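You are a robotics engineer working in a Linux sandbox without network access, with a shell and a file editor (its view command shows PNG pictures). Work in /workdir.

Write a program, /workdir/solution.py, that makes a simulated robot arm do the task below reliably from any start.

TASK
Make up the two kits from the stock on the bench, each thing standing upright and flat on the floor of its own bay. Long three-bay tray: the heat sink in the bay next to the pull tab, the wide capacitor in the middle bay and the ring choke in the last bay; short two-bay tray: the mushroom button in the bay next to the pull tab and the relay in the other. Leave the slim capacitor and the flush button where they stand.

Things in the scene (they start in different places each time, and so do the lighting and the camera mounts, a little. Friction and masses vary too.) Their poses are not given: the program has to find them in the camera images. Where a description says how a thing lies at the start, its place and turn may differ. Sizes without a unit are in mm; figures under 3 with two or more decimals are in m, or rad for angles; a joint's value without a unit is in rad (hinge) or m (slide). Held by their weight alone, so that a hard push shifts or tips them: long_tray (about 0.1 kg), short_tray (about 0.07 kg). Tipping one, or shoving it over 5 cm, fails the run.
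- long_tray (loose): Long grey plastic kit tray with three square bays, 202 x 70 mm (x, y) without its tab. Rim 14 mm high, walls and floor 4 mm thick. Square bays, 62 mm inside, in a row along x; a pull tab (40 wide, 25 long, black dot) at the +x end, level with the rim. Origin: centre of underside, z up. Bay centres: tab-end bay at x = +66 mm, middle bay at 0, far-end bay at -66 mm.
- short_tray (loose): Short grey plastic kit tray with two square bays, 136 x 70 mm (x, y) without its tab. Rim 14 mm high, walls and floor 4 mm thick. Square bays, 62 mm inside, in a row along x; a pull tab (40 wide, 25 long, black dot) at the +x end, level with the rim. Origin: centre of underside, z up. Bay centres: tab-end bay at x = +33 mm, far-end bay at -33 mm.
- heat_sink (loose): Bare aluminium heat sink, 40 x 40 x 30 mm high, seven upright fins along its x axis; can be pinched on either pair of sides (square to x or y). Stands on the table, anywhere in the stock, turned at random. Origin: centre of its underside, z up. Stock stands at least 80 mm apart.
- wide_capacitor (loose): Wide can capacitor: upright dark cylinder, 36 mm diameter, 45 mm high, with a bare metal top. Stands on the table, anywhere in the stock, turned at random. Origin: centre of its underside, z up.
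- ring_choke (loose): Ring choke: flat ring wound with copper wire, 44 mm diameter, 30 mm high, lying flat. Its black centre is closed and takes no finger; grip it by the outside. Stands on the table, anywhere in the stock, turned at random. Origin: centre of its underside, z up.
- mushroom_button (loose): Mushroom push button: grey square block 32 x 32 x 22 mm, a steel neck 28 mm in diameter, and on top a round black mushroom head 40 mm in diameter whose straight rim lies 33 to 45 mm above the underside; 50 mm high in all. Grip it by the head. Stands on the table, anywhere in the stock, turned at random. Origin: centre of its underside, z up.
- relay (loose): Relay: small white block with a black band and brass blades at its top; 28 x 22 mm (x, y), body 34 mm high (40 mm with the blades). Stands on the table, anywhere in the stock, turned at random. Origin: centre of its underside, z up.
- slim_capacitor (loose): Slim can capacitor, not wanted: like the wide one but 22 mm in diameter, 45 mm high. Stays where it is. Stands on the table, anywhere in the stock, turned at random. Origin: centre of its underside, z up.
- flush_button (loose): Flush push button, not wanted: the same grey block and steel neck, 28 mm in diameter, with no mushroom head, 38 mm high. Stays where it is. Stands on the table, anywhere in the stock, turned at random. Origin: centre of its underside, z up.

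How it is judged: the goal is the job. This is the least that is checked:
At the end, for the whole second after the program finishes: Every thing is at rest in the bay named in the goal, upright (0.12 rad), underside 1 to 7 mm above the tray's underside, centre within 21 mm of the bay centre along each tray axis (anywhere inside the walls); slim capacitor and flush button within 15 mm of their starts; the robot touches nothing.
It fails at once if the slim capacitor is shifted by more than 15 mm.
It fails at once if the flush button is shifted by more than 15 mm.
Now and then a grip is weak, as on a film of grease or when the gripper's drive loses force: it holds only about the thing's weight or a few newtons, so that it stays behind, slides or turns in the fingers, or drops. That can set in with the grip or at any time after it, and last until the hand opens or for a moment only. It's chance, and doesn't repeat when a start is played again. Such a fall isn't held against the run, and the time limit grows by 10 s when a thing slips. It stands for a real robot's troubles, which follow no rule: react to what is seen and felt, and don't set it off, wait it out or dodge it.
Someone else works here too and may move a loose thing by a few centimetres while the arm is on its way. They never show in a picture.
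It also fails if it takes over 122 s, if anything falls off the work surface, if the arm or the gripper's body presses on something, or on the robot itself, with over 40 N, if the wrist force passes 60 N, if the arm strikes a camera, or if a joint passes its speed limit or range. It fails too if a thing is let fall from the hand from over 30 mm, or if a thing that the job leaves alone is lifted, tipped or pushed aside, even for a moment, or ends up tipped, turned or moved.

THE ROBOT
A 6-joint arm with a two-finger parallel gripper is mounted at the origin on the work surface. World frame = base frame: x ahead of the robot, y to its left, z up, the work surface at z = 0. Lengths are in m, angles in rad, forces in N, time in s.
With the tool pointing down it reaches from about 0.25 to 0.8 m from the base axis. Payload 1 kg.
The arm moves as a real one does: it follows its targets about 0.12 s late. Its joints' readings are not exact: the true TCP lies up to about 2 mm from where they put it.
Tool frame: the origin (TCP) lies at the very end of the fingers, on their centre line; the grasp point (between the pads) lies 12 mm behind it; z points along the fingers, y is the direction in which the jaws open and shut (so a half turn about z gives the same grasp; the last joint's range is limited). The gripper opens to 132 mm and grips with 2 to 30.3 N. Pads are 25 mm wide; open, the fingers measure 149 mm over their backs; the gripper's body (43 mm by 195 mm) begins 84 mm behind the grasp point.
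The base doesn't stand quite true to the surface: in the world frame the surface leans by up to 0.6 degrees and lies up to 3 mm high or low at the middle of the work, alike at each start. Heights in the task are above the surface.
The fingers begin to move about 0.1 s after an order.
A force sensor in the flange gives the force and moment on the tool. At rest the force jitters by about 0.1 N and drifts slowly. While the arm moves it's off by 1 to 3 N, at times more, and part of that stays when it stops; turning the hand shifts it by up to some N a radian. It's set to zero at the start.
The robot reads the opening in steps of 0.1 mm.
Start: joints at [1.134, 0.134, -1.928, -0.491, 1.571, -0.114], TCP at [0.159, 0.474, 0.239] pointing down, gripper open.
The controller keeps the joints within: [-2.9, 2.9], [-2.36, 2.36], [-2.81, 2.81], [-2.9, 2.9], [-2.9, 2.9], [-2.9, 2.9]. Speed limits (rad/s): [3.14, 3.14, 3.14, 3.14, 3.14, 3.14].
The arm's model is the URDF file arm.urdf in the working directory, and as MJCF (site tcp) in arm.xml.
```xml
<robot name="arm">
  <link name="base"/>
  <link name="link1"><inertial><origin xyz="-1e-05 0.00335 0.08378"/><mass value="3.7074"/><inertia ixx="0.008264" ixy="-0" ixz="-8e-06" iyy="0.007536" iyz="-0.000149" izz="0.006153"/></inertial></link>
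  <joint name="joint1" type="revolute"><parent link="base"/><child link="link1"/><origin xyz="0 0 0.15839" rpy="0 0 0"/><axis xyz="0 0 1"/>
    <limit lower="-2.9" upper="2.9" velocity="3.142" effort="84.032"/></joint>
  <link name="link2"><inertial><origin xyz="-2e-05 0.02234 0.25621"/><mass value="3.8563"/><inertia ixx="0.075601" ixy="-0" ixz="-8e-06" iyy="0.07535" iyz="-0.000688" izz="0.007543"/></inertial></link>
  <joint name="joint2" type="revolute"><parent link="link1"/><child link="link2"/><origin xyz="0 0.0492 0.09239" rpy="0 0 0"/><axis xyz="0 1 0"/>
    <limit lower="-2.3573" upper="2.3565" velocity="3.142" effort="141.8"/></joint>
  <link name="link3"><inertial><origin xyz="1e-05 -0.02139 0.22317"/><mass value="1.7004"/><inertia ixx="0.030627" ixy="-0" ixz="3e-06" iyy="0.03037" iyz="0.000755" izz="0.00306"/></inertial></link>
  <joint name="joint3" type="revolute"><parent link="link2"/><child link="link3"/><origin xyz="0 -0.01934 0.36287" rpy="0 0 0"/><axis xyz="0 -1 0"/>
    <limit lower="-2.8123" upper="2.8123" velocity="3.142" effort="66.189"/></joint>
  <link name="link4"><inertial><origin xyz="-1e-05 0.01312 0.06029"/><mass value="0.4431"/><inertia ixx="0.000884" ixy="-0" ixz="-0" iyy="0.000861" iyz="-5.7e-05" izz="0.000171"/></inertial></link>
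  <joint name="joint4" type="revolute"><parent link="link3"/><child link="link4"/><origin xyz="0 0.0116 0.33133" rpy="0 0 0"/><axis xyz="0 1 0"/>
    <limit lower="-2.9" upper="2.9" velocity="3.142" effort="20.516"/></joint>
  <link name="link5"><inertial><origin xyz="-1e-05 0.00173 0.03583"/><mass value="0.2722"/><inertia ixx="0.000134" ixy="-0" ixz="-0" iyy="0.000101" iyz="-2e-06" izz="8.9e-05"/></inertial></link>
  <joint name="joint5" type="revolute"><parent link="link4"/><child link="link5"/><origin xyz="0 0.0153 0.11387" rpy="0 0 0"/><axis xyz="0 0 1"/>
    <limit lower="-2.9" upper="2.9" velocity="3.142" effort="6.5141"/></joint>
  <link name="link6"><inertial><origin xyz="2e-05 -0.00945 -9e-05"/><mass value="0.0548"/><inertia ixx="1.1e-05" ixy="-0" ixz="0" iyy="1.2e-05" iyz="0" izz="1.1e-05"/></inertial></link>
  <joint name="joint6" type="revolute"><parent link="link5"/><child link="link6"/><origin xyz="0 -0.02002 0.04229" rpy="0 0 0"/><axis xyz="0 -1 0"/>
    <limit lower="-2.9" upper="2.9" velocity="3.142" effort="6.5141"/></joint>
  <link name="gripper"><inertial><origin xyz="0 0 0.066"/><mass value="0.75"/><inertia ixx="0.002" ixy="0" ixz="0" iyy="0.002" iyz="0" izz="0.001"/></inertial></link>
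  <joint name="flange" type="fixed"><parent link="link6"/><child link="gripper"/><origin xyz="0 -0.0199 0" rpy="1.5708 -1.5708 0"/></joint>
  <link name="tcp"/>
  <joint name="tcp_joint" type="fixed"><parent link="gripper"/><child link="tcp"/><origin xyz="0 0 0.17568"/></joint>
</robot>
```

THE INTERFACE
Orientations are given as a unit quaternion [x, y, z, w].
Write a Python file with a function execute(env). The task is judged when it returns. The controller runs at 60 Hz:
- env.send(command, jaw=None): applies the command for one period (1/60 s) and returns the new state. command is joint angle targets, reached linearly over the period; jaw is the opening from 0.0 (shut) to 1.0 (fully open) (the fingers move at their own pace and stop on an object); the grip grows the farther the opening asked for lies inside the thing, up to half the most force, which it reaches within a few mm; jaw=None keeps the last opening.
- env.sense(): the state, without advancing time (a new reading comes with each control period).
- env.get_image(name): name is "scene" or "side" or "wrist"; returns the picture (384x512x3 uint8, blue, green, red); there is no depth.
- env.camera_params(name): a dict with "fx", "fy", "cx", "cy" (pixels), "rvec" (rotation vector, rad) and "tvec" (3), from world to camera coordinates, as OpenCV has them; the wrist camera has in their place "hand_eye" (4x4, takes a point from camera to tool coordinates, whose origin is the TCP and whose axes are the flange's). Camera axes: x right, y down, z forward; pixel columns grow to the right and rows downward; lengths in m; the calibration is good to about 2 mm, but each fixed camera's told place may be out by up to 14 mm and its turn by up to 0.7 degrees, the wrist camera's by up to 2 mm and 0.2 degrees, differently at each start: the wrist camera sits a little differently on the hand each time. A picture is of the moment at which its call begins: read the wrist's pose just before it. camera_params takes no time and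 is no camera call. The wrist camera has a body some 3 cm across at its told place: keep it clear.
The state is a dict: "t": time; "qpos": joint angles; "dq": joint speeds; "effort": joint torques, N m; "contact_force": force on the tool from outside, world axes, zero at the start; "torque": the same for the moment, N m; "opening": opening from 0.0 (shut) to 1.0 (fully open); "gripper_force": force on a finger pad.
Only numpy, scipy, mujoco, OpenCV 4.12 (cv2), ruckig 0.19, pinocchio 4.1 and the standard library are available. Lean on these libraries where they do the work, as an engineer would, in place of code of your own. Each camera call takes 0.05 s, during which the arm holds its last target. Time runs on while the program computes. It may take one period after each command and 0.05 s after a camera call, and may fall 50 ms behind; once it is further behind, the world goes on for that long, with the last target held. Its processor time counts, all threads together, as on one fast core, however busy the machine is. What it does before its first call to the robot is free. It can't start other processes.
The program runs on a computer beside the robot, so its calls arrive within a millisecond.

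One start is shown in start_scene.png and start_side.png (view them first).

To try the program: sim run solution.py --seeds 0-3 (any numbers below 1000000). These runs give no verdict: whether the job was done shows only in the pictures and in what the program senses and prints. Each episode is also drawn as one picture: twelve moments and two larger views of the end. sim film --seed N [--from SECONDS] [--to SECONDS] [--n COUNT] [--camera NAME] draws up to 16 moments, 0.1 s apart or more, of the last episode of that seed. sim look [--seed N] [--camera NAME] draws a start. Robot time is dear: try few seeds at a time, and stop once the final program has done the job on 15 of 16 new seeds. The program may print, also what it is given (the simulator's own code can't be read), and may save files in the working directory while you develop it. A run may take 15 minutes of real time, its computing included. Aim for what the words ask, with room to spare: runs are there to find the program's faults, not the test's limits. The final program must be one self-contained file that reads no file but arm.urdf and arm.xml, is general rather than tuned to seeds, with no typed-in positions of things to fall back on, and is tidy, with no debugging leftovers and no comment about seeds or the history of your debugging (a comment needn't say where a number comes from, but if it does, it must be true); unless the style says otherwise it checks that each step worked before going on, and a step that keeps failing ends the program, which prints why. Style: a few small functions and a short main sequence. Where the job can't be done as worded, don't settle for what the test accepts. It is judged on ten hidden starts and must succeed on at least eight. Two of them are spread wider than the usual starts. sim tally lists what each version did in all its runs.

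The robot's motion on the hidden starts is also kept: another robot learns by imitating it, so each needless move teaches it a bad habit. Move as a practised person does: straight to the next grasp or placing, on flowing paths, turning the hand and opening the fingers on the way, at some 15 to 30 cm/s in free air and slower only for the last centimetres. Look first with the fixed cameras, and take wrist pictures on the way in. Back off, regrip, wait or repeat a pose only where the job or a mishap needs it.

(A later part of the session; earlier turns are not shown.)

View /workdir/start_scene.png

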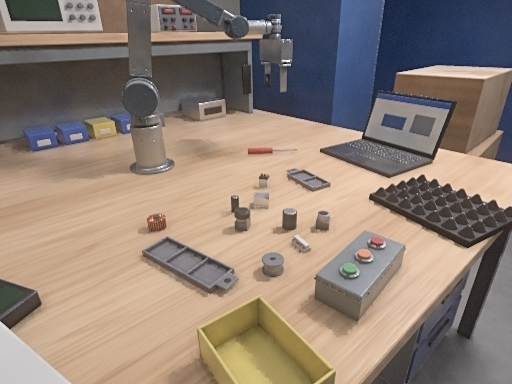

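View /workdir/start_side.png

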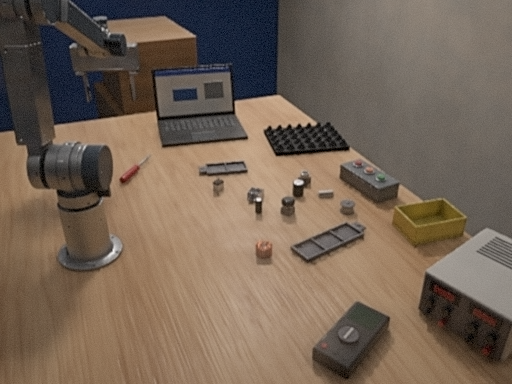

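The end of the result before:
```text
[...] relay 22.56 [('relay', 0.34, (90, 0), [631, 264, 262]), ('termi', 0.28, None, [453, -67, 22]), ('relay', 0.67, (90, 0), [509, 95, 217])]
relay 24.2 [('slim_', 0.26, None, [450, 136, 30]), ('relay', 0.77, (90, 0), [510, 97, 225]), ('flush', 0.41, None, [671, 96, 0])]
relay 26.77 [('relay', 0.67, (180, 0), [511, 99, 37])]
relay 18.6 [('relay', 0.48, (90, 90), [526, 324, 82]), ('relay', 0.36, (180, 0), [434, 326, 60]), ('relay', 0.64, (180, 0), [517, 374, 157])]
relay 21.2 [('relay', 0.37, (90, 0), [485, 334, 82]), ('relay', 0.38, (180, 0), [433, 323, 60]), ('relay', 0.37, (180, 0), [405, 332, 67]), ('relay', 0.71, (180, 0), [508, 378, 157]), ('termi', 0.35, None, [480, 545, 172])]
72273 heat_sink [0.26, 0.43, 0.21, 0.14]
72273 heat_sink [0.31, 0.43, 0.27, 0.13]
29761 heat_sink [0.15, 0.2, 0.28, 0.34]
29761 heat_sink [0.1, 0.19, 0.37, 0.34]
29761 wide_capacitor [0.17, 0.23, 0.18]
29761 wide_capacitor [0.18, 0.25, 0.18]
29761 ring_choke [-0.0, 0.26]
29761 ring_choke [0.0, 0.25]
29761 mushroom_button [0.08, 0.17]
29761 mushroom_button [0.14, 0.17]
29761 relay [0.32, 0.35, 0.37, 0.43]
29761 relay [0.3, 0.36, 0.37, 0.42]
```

```bash
cd /workdir && mv hook.py hook_off.py; cat -n solution.py | sed -n 1,560p
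```

```bash
cd /workdir && cat -n solution.py | sed -n 561,1200p
```

```bash
cd /workdir && cat dbg.py; cat an.py; sim tally | tail -40
```

```text
     1	"""Make up two kits from the stock on the bench.
     2	
     3	The fixed cameras give the trays and the rough layout of the stock. On the way to each grasp and
     4	placing, the wrist camera names and locates things by matching small painted models of them.
     5	Parts are set down by touch and then checked by sight; a dropped part is found again and, if it
     6	has fallen over, stood up.
     7	"""
     8	import os
     9	import time
    10	from collections import Counter, deque, namedtuple
    11	from contextlib import suppress
    12	from functools import cache
    13	from itertools import product
    14	
    15	os.environ.setdefault("OPENBLAS_NUM_THREADS", "1")
    16	
    17	import cv2
    18	import numpy as np
    19	import pinocchio as pin
    20	import ruckig
    21	from numpy.lib.stride_tricks import sliding_window_view
    22	
    23	cv2.setNumThreads(1)
    24	
    25	# ---------------------------------------------------------------- the job
    26	
    27	# bay: its centre along the tray's x. width: across the jaws. grip: fingertips above the underside.
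    28	# sides: the turn from one grasp to the next (0 if the part is round).
    29	# falls: the ways it may lie after a drop, as (pitch, spin about its own axis) in degrees.
    30	Part = namedtuple("Part", "tray bay width grip sides falls")
    31	PARTS = {
    32	    "heat_sink": Part("long_tray", 0.066, 0.040, 0.014, np.pi / 2, [(90, 0), (90, 90), (180, 0)]),
    33	    "wide_capacitor": Part("long_tray", 0.0, 0.036, 0.017, 0, [(90, 0), (180, 0)]),
    34	    "ring_choke": Part("long_tray", -0.066, 0.044, 0.014, 0, [(90, 0)]),
    35	    "mushroom_button": Part("short_tray", 0.033, 0.040, 0.028, 0, [(83, 0)]),
    36	    "relay": Part("short_tray", -0.033, 0.022, 0.014, np.pi, [(90, 0), (90, 90), (180, 0)]),
    37	}
    38	TRAY_HALF_LENGTH = {"long_tray": 0.101, "short_tray": 0.068}
    39	TRAY_HALF_WIDTH, RIM, FLOOR, BAY_HALF = 0.035, 0.014, 0.004, 0.031
    40	
    41	# height of the top face; radii of the whole thing, of the matched window and of the face's core;
    42	# the turn after which the thing looks the same, and in how many steps that turn is tried.
    43	Face = namedtuple("Face", "height radius window core period steps")
    44	FACES = {
    45	    "heat_sink": Face(0.030, 0.028, 0.027, 0.018, np.pi, 45),
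    46	    "wide_capacitor": Face(0.045, 0.018, 0.020, 0.0125, np.pi / 2, 12),
    47	    "ring_choke": Face(0.029, 0.022, 0.023, 0.014, np.pi / 12, 4),
    48	    "mushroom_button": Face(0.048, 0.023, 0.023, 0.0125, np.pi / 2, 4),
    49	    "relay": Face(0.034, 0.018, 0.018, 0.0125, np.pi, 36),
    50	    "slim_capacitor": Face(0.045, 0.011, 0.013, 0.010, np.pi / 2, 6),
    51	    "flush_button": Face(0.038, 0.023, 0.015, 0.014, 0, 1),
    52	    "spool": Face(0.030, 0.023, 0.024, 0.0125, 0, 1),
    53	    "terminal_strip": Face(0.017, 0.027, 0.026, 0.009, np.pi, 24),
    54	}
    55	STOCK_TOP = 0.038       # a middling height of the top faces, for things not yet named
    56	CLEAR = 0.066           # whatever moves sideways above this height clears stock and kits
    57	REACH = (0.25, 0.78)
    58	LEAN = np.array([0.0023, -0.0057])      # the surface's rise per metre of x and y, measured by touch
    59	
    60	DT = 1 / 60
    61	JAW_SPAN, FINGER, PAD, PAD_DEPTH = 0.132, 0.0085, 0.025, 0.012
    62	TRAVEL_SPEED, RISE_SPEED, SINK_SPEED, CREEP_SPEED = 0.27, 0.22, 0.18, 0.025
    63	ATTEMPTS = 7
    64	
    65	# pose: (x, y, yaw). fall: None if upright, else one of the part's falls, its top towards yaw.
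    66	Sighting = namedtuple("Sighting", "score name pose fall", defaults=(None,))
    67	
    68	
    69	class Failure(Exception):
    70	    """A step keeps failing."""
    71	
    72	
    73	def complain(text):
    74	    print(text)
    75	    return False
    76	
    77	
    78	def turn(angle):
    79	    c, s = np.cos(angle), np.sin(angle)
    80	    return np.array([[c, -s], [s, c]])
    81	
    82	
    83	def distance(a, b):
    84	    return np.hypot(a[0] - b[0], a[1] - b[1])
    85	
    86	
    87	def bearing(xy):
    88	    return np.arctan2(xy[1], xy[0])
    89	
    90	
    91	def nearest_turn(angle, period, to):
    92	    return angle + period * np.round((to - angle) / period)
    93	
    94	
    95	def local(pose, xy):
    96	    """Points in the frame of a pose (x, y, yaw)."""
    97	    return (xy - pose[:2]) @ turn(pose[2])
    98	
    99	
   100	def surface(xy):
   101	    return LEAN @ (xy - (np.mean(REACH), 0))
   102	
   103	
   104	def grid(cell, half):
   105	    """The (x, y) offsets of the cells of a grid that reaches `half` cells each way."""
   106	    return np.dstack(np.meshgrid(*[np.arange(-n, n + 1) * cell for n in np.broadcast_to(half, 2)]))
   107	
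   108	
   109	# ---------------------------------------------------------------- pictures
   110	
   111	class View:
   112	    """A picture as maps of log shade, tint (0 grey, 1 wood, 2 copper), visibility and yellowness."""
   113	
   114	    def __init__(self, image, projection, hidden=()):
   115	        self.projection = projection
   116	        self.eye = -np.linalg.solve(projection[:, :3], projection[:, 3])
   117	        blue, green, red = cv2.split(cv2.log(image.astype("f4") + 4))
   118	        warmth = red - (green + blue) / 2
   119	        coarse = warmth[::8, ::8]
   120	        typical = np.median(coarse[coarse > 0.11])
   121	        is_wood = (abs(coarse / typical - 1) < 0.45).astype("f4")
   122	        wood = ((cv2.GaussianBlur(coarse * is_wood, (0, 0), 4) + 0.02 * typical)
   123	                / (cv2.GaussianBlur(is_wood, (0, 0), 4) + 0.02))
   124	        tint = np.clip(warmth / cv2.resize(wood, red.shape[::-1]), 0, 2.2)
   125	        visible = np.zeros_like(tint)
   126	        visible[1:-1, 1:-1] = 1
   127	        for corners in hidden:
   128	            pixels = corners @ projection[:, :3].T + projection[:, 3]
   129	            cv2.fillConvexPoly(visible, cv2.convexHull((pixels[:, :2] / pixels[:, 2:]).astype("i4")), 0)
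   130	        self.maps = cv2.merge([green, tint, visible, green - blue])
   131	
   132	    def plan(self, xy, height, cell, half, yaw=0.0):
   133	        """The maps on a level plane above the surface, seen from above, `half` cells each way from xy."""
   134	        half, axes = np.broadcast_to(half, 2), turn(yaw) * cell
   135	        to_world = np.vstack([np.c_[axes, xy - axes @ half], [0, 0, surface(xy) + height], [0, 0, 1]])
   136	        return cv2.warpPerspective(self.maps, self.projection @ to_world, 2 * half + 1,
   137	                                   flags=cv2.INTER_LINEAR | cv2.WARP_INVERSE_MAP, borderMode=cv2.BORDER_REPLICATE)
   138	
   139	    def shows(self, xy, margin, height=STOCK_TOP):
   140	        return self.plan(xy, height, margin / 4, 4)[..., 2].mean() > 0.9
   141	
   142	    def along_ray(self, xy, height, new_height):
   143	        return self.eye[:2] + (xy - self.eye[:2]) * (self.eye[2] - new_height) / (self.eye[2] - height)
   144	
   145	
   146	def intrinsics(params):
   147	    return np.array([[params["fx"], 0, params["cx"]], [0, params["fy"], params["cy"]], [0, 0, 1]])
   148	
   149	
   150	def fixed_view(env, name):
   151	    params = env.camera_params(name)
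   152	    extrinsics = np.c_[cv2.Rodrigues(np.array(params["rvec"]))[0], params["tvec"]]
   153	    return View(env.get_image(name), intrinsics(params) @ extrinsics)
   154	
   155	
   156	@cache
   157	def work_area(cell):
   158	    """The cell positions of a grid over the work area, and which of them are in reach."""
   159	    points = grid(cell, int(0.6 / cell)) + (np.mean(REACH), 0)
   160	    radius = np.linalg.norm(points, axis=2)
   161	    return points, (radius > REACH[0]) & (radius < REACH[1])
   162	
   163	
   164	def overview(view, height, cell):
   165	    return view.plan(np.array([np.mean(REACH), 0]), height, cell, int(0.6 / cell))
   166	
   167	
   168	def greyness(maps):
   169	    """1 on grey, -1 on wood, 0 on copper and where the view is blocked."""
   170	    return np.clip(3 * (0.55 - maps[..., 1]), -1, 1) * (maps[..., 1] < 1.4) * maps[..., 2]
   171	
   172	
   173	def is_copper(maps):
   174	    return (maps[..., 1] > 1.45) & (maps[..., 3] > 0.13) & (maps[..., 3] < 0.5)
   175	
   176	
   177	def find_spots(view):
   178	    """Places where something small that is not wood stands, the plainest first."""
   179	    (points, in_reach), maps = work_area(0.004), overview(view, STOCK_TOP, 0.004)
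   180	    odd = np.clip(abs(maps[..., 1] - 1) * 1.5 - 0.25, 0, 1) * maps[..., 2]
   181	    near, around = cv2.GaussianBlur(odd, (0, 0), 2), cv2.blur(odd, (31, 31))
   182	    peaks = (near == cv2.dilate(near, np.ones((11, 11)))) & (near > 0.17) & (around < 0.55) & in_reach
   183	    spots = []
   184	    for xy in points[peaks][np.argsort(-near[peaks])]:
   185	        if all(distance(xy, other) > 0.02 for other in spots):
   186	            spots.append(xy)
   187	    return spots
   188	
   189	
   190	def find_copper(views, middle):
   191	    """Where around `middle` the fixed cameras agree on seeing the most copper, or None."""
   192	    points, in_reach = work_area(0.004)
   193	    votes = in_reach * np.exp(-np.sum((points - middle) ** 2, axis=2) / 0.35 ** 2)
   194	    for view in views:
   195	        votes *= cv2.GaussianBlur(is_copper(overview(view, 0.02, 0.004)).astype("f4"), (0, 0), 7)
   196	    return points[np.unravel_index(votes.argmax(), votes.shape)] if votes.max() > 0.002 else None
   197	
   198	
   199	# ---------------------------------------------------------------- models of the things
   200	
   201	CELL, SEARCH, SLOPE_STEP = 0.0015, 7, 0.2
   202	Template = namedtuple("Template", "patterns yaws cores window core")
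   203	
   204	
   205	def prism(lower, upper, low, high, top, sides):
   206	    """A convex solid as facets (corners, colour); sizes in mm, colours as (shade, tint)."""
   207	    count = len(lower)
   208	    lower, upper = np.c_[lower, np.full(count, low)], np.c_[upper, np.full(count, high)]
   209	    walls = [(np.array([lower[i - 1], lower[i], upper[i], upper[i - 1]]), sides[i % len(sides)])
   210	             for i in range(count)]
   211	    return [*walls, (lower[::-1], sides[0]), (upper, top)]
   212	
   213	
   214	def block(length, width, low, high, top, *sides, at=(0, 0)):
   215	    outline = np.array([(1, 1), (-1, 1), (-1, -1), (1, -1)]) * (length / 2, width / 2) + at
   216	    return prism(outline, outline, low, high, top, sides or [top])
   217	
   218	
   219	def drum(radius, low, high, top, *sides, top_radius=None, facets=16):
   220	    angles = np.arange(facets) * 2 * np.pi / facets
   221	    circle = np.c_[np.cos(angles), np.sin(angles)]
   222	    return prism(circle * radius, circle * (top_radius or radius), low, high, top, sides or [top])
   223	
   224	
   225	def upright_looks(name):
   226	    """The ways a thing can look, each a list of solids. Side walls take on the tint of the wood."""
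   227	    black, grey, steel, copper = (0.35, 0.2), (0.55, 0.3), (1.15, 0), (0.85, 2)
   228	    if name == "heat_sink":
   229	        return [[block(40, 40, 0, 5, (0.45, 0), (0.7, 0.9)),
   230	                 *[block(40, 2.5, 5, 30, (1.25, 0), (0.9, 0.8), (0.55, 0.2), at=(0, 6.27 * i)) for i in range(-3, 4)]]]
   231	    if name.endswith("capacitor"):
   232	        radius = FACES[name].radius * 1000
   233	        return [[drum(radius - 0.3, 0, 44.5, black, (0.3, 0.9)), drum(radius - 2.4, 44.5, 44.8, steel),
   234	                 *[block(*size, 44.8, 45, grey) for size in ((1.55 * radius, 0.8), (0.8, 1.55 * radius))]]]
   235	    if name == "ring_choke":
   236	        spoke = np.array([(22, 1.1), (8.5, 0.7), (8.5, -0.7), (22, -1.1)])
   237	        spokes = [spoke @ turn(i * np.pi / 12) for i in range(24)]
   238	        return [[drum(21.5, 0, 28, (0.4, 2), (0.65, 2), (0.4, 2), facets=48), drum(8.5, 28, 28.5, black),
   239	                 *[prism(outline, outline, 28, 29, copper, [copper]) for outline in spokes]]]
   240	    if name == "mushroom_button":
   241	        return [[block(32, 32, 0, 22, grey, (0.5, 0.8)), drum(14, 22, 33, steel, (0.5, 0.8)),
   242	                 drum(20, 33, 45, black, (0.27, 0.9)), drum(20, 45, 50, (glare, 0.1), (0.27, 0.5), top_radius=15.5)]
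   243	                for glare in (0.3, 0.5, 0.9)]
   244	    if name == "relay":
   245	        return [[block(28, 22, 0, 29, grey, (0.85, 0.8)), block(28.8, 22.8, 29, 34, black, (0.25, 0.7)),
   246	                 block(27.4, 21.4, 34, 34.1, lid),
   247	                 *[block(5, 1.3, 34.1, 40, (0.95, 1.4), flank, at=at) for at in product((-9, 0, 9), (-6, 6))]]
   248	                for lid, flank in (((1.3, 0.2), (0.8, 1.2)), (black, (0.25, 0.8)))]
   249	    if name == "flush_button":
   250	        return [[drum(18, 0, 22, grey), drum(14, 22, 37.5, steel, (0.7, 0.8)), drum(11, 37.5, 38, (0.45, 0.1))]]
   251	    if name == "spool":
   252	        return [[drum(21.7, 0, 3, grey), drum(21.7, 27, 29.5, (0.85, 0), grey), drum(6, 29.5, 30, (0.5, 0.1))]]
   253	    return [[block(48, 18, 0, 11, (0.85, 1), (0.65, 0.9)), block(48, 10.6, 11, 17, (1.25, 0.2), (0.8, 0.8))]]
   254	
   255	
   256	def relit(corners, colour):
   257	    """A side wall that has come to face upwards is brighter and loses the wood's tint."""
   258	    normal = np.cross(corners[1] - corners[0], corners[2] - corners[1])
   259	    up = max(normal[2] / np.linalg.norm(normal), 0)
   260	    shade, tint = colour
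   261	    return corners, (shade * (1 + 0.5 * up ** 2), tint * (1 - up) if tint < 1 else tint)
   262	
   263	
   264	@cache
   265	def model(name, fall):
   266	    """A thing resting upright or fallen: its looks, its own z axis, and its overall size in metres."""
   267	    if not fall:
   268	        return upright_looks(name), np.array([0, 0, 1]), None
   269	    rotation = pin.rpy.rpyToMatrix(0, np.radians(fall[0]), 0) @ pin.rpy.rpyToMatrix(0, 0, np.radians(fall[1]))
   270	    solids = upright_looks(name)[0]
   271	    points = np.vstack([corners for solid in solids for corners, _ in solid]) @ rotation.T
   272	    low, high = points.min(axis=0), points.max(axis=0)
   273	    origin = np.r_[(low + high)[:2] / 2, low[2]]
   274	    look = [[relit(corners @ rotation.T - origin, colour) for corners, colour in solid] for solid in solids]
   275	    return [look], rotation[:, 2], (high - low) / 1000
   276	
   277	
   278	def face_of(name, fall):
   279	    if not fall:
   280	        return FACES[name]
   281	    length, width, height = model(name, fall)[2]
   282	    radius = np.hypot(length, width) / 2
   283	    return Face(0.85 * height, radius, radius + 0.003, 0.6 * radius, 2 * np.pi, 48)
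   284	
   285	
   286	def paint(solids, axis, yaw, slope, height, half, ground):
   287	    """How solids stacked along `axis` look in a plan at `height`; the sight runs out by `slope` as it goes down."""
   288	    sight = np.r_[slope @ turn(yaw), -1]
   289	    project = np.vstack([turn(yaw).T, slope]) * 3 / (CELL * 1000)
< truncated lines 290-317 >
...(solids, axis, yaw, np.array(slope), face.height, half + 6, (0.6, 0) if in_tray else (1, 1))
   318	        pattern = band_pass(maps)[6:-6, 6:-6] * window[..., None]
   319	        cores.append(pattern[core, 0])
   320	        patterns.append(pattern.reshape(-1, 2) / (np.linalg.norm(pattern, axis=(0, 1)) + 0.1))
   321	        yaws.append(yaw)
   322	    return Template(np.array(patterns).T.copy(), yaws, cores, window, core)
   323	
   324	
   325	SLOPES = [(SLOPE_STEP * i, SLOPE_STEP * j) for i, j in product(range(-3, 4), repeat=2) if np.hypot(i, j) < 3.7]
   326	
   327	
   328	def prepare_templates():
   329	    for name, slope in product(FACES, SLOPES):
   330	        for in_tray in (False, True) if name in PARTS else (False,):
   331	            template_of(name, None, in_tray, slope)
   332	
   333	
   334	def match(view, name, xy, fall=None, in_tray=False):
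   335	    """The best fit of a thing within a centimetre of xy."""
   336	    height = face_of(name, fall).height + FLOOR * in_tray
   337	    slope = (xy - view.eye[:2]) / (view.eye[2] - height)
   338	    template = template_of(name, fall, in_tray, SLOPES[np.linalg.norm(SLOPES - slope, axis=1).argmin()])
   339	    size, inner = len(template.window), np.s_[3:-3, 3:-3]
   340	    maps = view.plan(xy, height, CELL, size // 2 + SEARCH + 3)
   341	    visible = cv2.erode(maps[..., 2], np.ones((3, 3)))[inner]
   342	    detail = band_pass(maps[..., :2].copy())[inner] * visible[..., None]
   343	    scores = 0
   344	    for channel, weight in enumerate((0.3, 0.7) if name == "ring_choke" else (0.67, 0.33)):
   345	        patch = detail[..., channel].copy()
   346	        energy = cv2.matchTemplate(patch ** 2 + 2e-4, template.window.astype("f4"), cv2.TM_CCORR)
   347	        windows = sliding_window_view(patch, (size, size)).reshape(energy.size, -1)
   348	        scores = scores + weight * (windows @ template.patterns[channel]) / np.sqrt(energy).reshape(-1, 1)
   349	    position, look = np.unravel_index(scores.argmax(), scores.shape)
   350	    row, column = divmod(position, 2 * SEARCH + 1)
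   351	    found = np.s_[row:row + size, column:column + size]
   352	    if name == "ring_choke":
   353	        likeness = 1.3 * np.mean(is_copper(maps[inner][found])[template.core if fall else template.window])
   354	    else:
   355	        spread = np.cov(detail[found][template.core, 0], template.cores[look])
   356	        likeness = (2 * spread[0, 1] + 0.005) / (np.trace(spread) + 0.005)
   357	    share = 0.15 if fall else 0.5       # the gloss on a fallen part's side is not modelled
   358	    score = scores[position, look] * (1 - share + share * likeness) * visible[found][template.window].mean()
   359	    offset = (np.array([column, row]) - SEARCH) * CELL
   360	    return Sighting(score, name, np.r_[xy + offset, template.yaws[look]], fall)
   361	
   362	
   363	def follow(view, name, xy, fall=None, in_tray=False):
   364	    """As match, but follows the fit for up to three centimetres."""
   365	    for _ in range(3):
   366	        seen = match(view, name, xy, fall, in_tray)
   367	        if abs(seen.pose[:2] - xy).max() < 0.007:
   368	            break
   369	        xy = seen.pose[:2]
   370	    return seen
   371	
   372	
   373	def identify(view, spot, standing, fallen):
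   374	    """Which of the things that may be standing, or may have fallen, is at a spot."""
   375	    first = [match(view, name, view.along_ray(spot, STOCK_TOP, FACES[name].height)) for name in standing]
   376	    first.sort(key=lambda fit: -fit.score)
   377	    fits = [follow(view, first[0].name, first[0].pose[:2])]
   378	    if fits[0].score < 0.45:    # side walls can draw the spot well off the top face
   379	        fits += [follow(view, fit.name, fit.pose[:2]) for fit in first[1:2]]
   380	        if "ring_choke" in standing:
   381	            fits.append(follow(view, "ring_choke", view.along_ray(spot, STOCK_TOP, 0.008)))
   382	    if fits[0].score < 0.62:
   383	        fits += [follow(view, name, spot, fall) for name in fallen for fall in PARTS[name].falls]
   384	    return max(fits, key=lambda fit: fit.score)
   385	
   386	
   387	# ---------------------------------------------------------------- trays
   388	
   389	def tray_depth(name, points):
   390	    """How far points, in the tray's frame, lie inside its outline (negative outside)."""
   391	    half, u, v = TRAY_HALF_LENGTH[name], points[..., 0], abs(points[..., 1])
   392	    return np.maximum(np.minimum(half - abs(u), TRAY_HALF_WIDTH - v), np.minimum(0.025 - abs(u - half), 0.020 - v))
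   393	
   394	
   395	def outline_template(name, points, cell):
   396	    """Positive just inside the tray's outline and negative just outside."""
   397	    depth = tray_depth(name, points)
   398	    weight = np.maximum(np.exp(-(depth / (3 * cell)) ** 2), 0.15 * (depth > 0))
   399	    template = np.clip(1.5 * depth / cell, -1, 1) * weight
   400	    return (template / abs(template).sum()).astype("f4")
   401	
   402	
   403	@cache
   404	def tray_templates(name, cell):
   405	    """Half size in cells, outline template, and a template of the walls that cross the tray."""
   406	    length = TRAY_HALF_LENGTH[name]
   407	    half = (np.array([length + 0.04, 0.05]) / cell).astype(int)
   408	    points = grid(cell, half)
   409	    across = ((points[..., :1] - np.arange(0.002 - length, length, 0.066)) / 0.006) ** 2
   410	    walls = np.sum((1 - across) * np.exp(-across / 2), axis=2) * (abs(points[..., 1]) < 0.026)
   411	    return half, outline_template(name, points, cell), (walls / abs(walls).sum()).astype("f4")
   412	
   413	
   414	def search_tray(view, name, pose, span, turns, cell):
   415	    """The best fit of a tray near a pose; where the picture can't tell, the pose stays.
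   416	
   417	    Agreement counts only beyond 60 % of the visible outline, so that a fit gains little by merely
   418	    bringing more of the tray into view.
   419	    """
   420	    (half, outline, walls), shift = tray_templates(name, cell), np.round(np.divide(span, cell)).astype(int)
   421	    offsets = grid(cell, shift)
   422	    inertia = 0.8 * np.linalg.norm(offsets, axis=2)
   423	    fits = []
   424	    for change in np.radians(turns):
   425	        yaw = pose[2] + change
   426	        maps = view.plan(pose[:2], RIM, cell, half + shift, yaw)
   427	        grey = greyness(maps)
   428	        edges = np.minimum(abs(np.gradient(maps[..., 0], axis=1)) / cell / 60, 1) * (grey > 0)
   429	        score = (cv2.matchTemplate(grey, outline, cv2.TM_CCORR) - inertia - 0.05 * abs(change)
   430	                 - 0.6 * cv2.matchTemplate(maps[..., 2].copy(), abs(outline), cv2.TM_CCORR)
   431	                 + 0.45 * cv2.matchTemplate(edges.astype("f4"), walls, cv2.TM_CCORR))
   432	        at = np.unravel_index(score.argmax(), score.shape)
   433	        fits.append(Sighting(score[at], name, np.r_[pose[:2] + turn(yaw) @ offsets[at], yaw]))
   434	    return max(fits, key=lambda fit: fit.score)
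   435	
   436	
   437	def survey_trays(views):
   438	    """Rough poses of both trays, from fixed cameras that may disagree by centimetres."""
   439	    cell = 0.007
   440	    points, in_reach = work_area(cell)
   441	    plans = [greyness(overview(view, RIM, cell)) for view in views]
   442	    slack = cv2.getStructuringElement(cv2.MORPH_ELLIPSE, (9, 9))
   443	    yaws, scores, trays = np.radians(np.arange(0, 360, 7.5)), {}, {}
   444	    for name in TRAY_HALF_LENGTH:
   445	        kernels = [outline_template(name, grid(cell, 20) @ turn(yaw), cell) for yaw in yaws]
   446	        scores[name] = in_reach * np.array([
   447	            sum(cv2.blur(cv2.dilate(cv2.filter2D(plan, -1, kernel), slack), (3, 3)) for plan in plans)
   448	            for kernel in kernels])
   449	    while scores:
   450	        name = max(scores, key=lambda key: scores[key].max())
   451	        score = scores.pop(name)
   452	        if score.max() < 0.45:
   453	            raise Failure(f"the fixed cameras show no {name}")
   454	        step, row, column = np.unravel_index(score.argmax(), score.shape)
   455	        fits = [[search_tray(view, name, np.r_[points[row, column], yaw], 0.06, range(-8, 9, 2), 0.003)
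   456	                 for view in views] for yaw in (yaws[step], yaws[step] + np.pi)]
   457	        best = max(fits, key=lambda pair: sum(fit.score for fit in pair))
   458	        trays[name] = np.mean([fit.pose for fit in best], axis=0)
   459	        for other in scores.values():
   460	            other *= tray_depth(name, local(trays[name], points)) < -0.05
   461	    return trays
   462	
   463	
   464	def fit_tray(view, name, pose):
   465	    """A tray's pose from a wrist picture, turned round if the tab plainly is at the other end."""
   466	    rough = search_tray(view, name, pose, (0.04, 0.072), range(-16, 17, 4), 0.004)    # short of a whole bay
   467	    fine = search_tray(view, name, rough.pose, 0.008, np.arange(-3, 4, 1.5), 0.0015)
   468	    to_tab = turn(fine.pose[2]) @ (TRAY_HALF_LENGTH[name] + 0.014, 0)
   469	    tab, other_end = (greyness(view.plan(fine.pose[:2] + way, RIM, 0.002, 3)).mean() for way in (to_tab, -to_tab))
   470	    return fine._replace(pose=fine.pose + (0, 0, np.pi)) if tab < -0.5 and other_end > 0.5 else fine
   471	
   472	
   473	# ---------------------------------------------------------------- what is where
   474	
   475	class Bench:
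   476	    """The latest knowledge of the trays and the stock."""
   477	
   478	    def __init__(self, env):
   479	        views = [fixed_view(env, name) for name in ("scene", "side")]
   480	        self.trays = survey_trays(views)
   481	        self.things = {}        # name: Sighting
   482	        self.seen_at = {}       # name: time of the last wrist picture that showed it
   483	        self.unnamed = []       # spots in the last wrist picture that match no model
   484	        self.astray = set()     # parts that got out of hand and may have fallen over
   485	        self.set_down = set()   # parts felt to land in their bays and not seen since
   486	        self.seated = set()     # parts seen standing in their bays
   487	        self.middle = np.mean([pose[:2] for pose in self.trays.values()], axis=0)
   488	        self.unvisited = self.stock_spots(views[0])     # places the wrist camera has yet to see
   489	        copper = find_copper(views, self.middle)
   490	        if copper is not None:
   491	            self.things["ring_choke"] = Sighting(0, "ring_choke", np.r_[copper, 0])
   492	
   493	    def tray_at(self, xy, margin=0.0):
   494	        return next((name for name, pose in self.trays.items()
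   495	                     if tray_depth(name, local(pose, xy)) > -margin), None)
   496	
   497	    def stock_spots(self, view):
   498	        return [xy for xy in find_spots(view)
   499	                if distance(xy, self.middle) < 0.42 and not self.tray_at(view.along_ray(xy, STOCK_TOP, RIM), 0.008)]
   500	
   501	    def bay(self, name):
   502	        """The pose of the bay a part belongs in."""
   503	        tray = self.trays[PARTS[name].tray]
   504	        return np.r_[tray[:2] + turn(tray[2]) @ (PARTS[name].bay, 0), tray[2]]
   505	
   506	    def ground(self, xy):
   507	        return surface(xy) + FLOOR * bool(self.tray_at(xy))
   508	
   509	    def room(self, name, points):
   510	        """For each point, the gap to the nearest thing other than the named part."""
   511	        seen = self.things.get(name)
   512	        discs = [(other.pose[:2], face_of(other.name, other.fall).radius)
   513	                 for other in self.things.values() if other is not seen]
   514	        discs += [(self.bay(other)[:2], FACES[other].radius) for other in self.seated | self.set_down]
   515	        discs += [(xy, 0.02) for xy in self.unnamed if not seen or distance(xy, seen.pose) > 0.03]
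   516	        gaps = [np.linalg.norm(points - centre, axis=-1) - radius for centre, radius in discs]
   517	        gaps += [0.008 - tray_depth(tray, local(pose, points)) for tray, pose in self.trays.items()
   518	                 if not seen or tray != self.tray_at(seen.pose[:2])]
   519	        return np.min(gaps, axis=0)
   520	
   521	    def note(self, seen, now):
   522	        """Record a sighting, unless a better one says that it is something else or elsewhere."""
   523	        old = self.things.get(seen.name)
   524	        if old and old.fall and old.score > seen.score and distance(old.pose, seen.pose) < 0.02:
   525	            if seen.fall != old.fall or np.cos(seen.pose[2] - old.pose[2]) < 0.8:
   526	                seen = old      # a fallen part shows from one side how it lies, from another it doesn't
   527	        rivals = [other for other in self.things.values()
   528	                  if other is not old and distance(other.pose, seen.pose) < 0.02]
   529	        if old and (distance(old.pose, seen.pose) > 0.08 or self.seen_at.get(seen.name) == now):
   530	            rivals.append(old)
   531	        if all(seen.score > rival.score for rival in rivals):
   532	            for rival in rivals:
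   533	                del self.things[rival.name]
   534	            self.things[seen.name], self.seen_at[seen.name] = seen, now
   535	            self.set_down.discard(seen.name)
   536	
   537	    def read_tray(self, view, name, now):
   538	        pose = self.trays[name]
   539	        if view.plan(pose[:2], RIM, TRAY_HALF_LENGTH[name] / 9, (11, 3), pose[2])[..., 2].mean() > 0.15:
   540	            yield
   541	            seen = fit_tray(view, name, pose)
   542	            if seen.score > 0.075:
   543	                self.trays[name], self.seen_at[name] = seen.pose, now
   544	
   545	    def read_bays(self, view, now):
   546	        """Look for set-down parts in their own bays, and for stray parts in every free bay."""
   547	        for name, owner in product(self.astray | self.set_down, PARTS):
   548	            bay, expected = self.bay(owner), name == owner and name in self.set_down
   549	            free = not (self.seated | self.set_down) & {name, owner}
   550	            if (expected or free) and view.shows(bay[:2], 0.013, FACES[name].height):
   551	                yield
   552	                falls = PARTS[name].falls if name in self.astray else []
   553	                seen = max((follow(view, name, bay[:2], fall, True) for fall in [None, *falls]),
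   554	                           key=lambda fit: fit.score - 0.08 * bool(fit.fall))
   555	                play = BAY_HALF - PARTS[name].width / 2 + (0.003 if expected else -0.002)
   556	                home = name == owner and not seen.fall and abs(local(bay, seen.pose[:2])).max() < play
   557	                if seen.score > (0.28 if expected and home else 0.5 if seen.fall else 0.4):
   558	                    self.note(seen, now)
   559	                    if home:
   560	                        self.seated.add(name)
```

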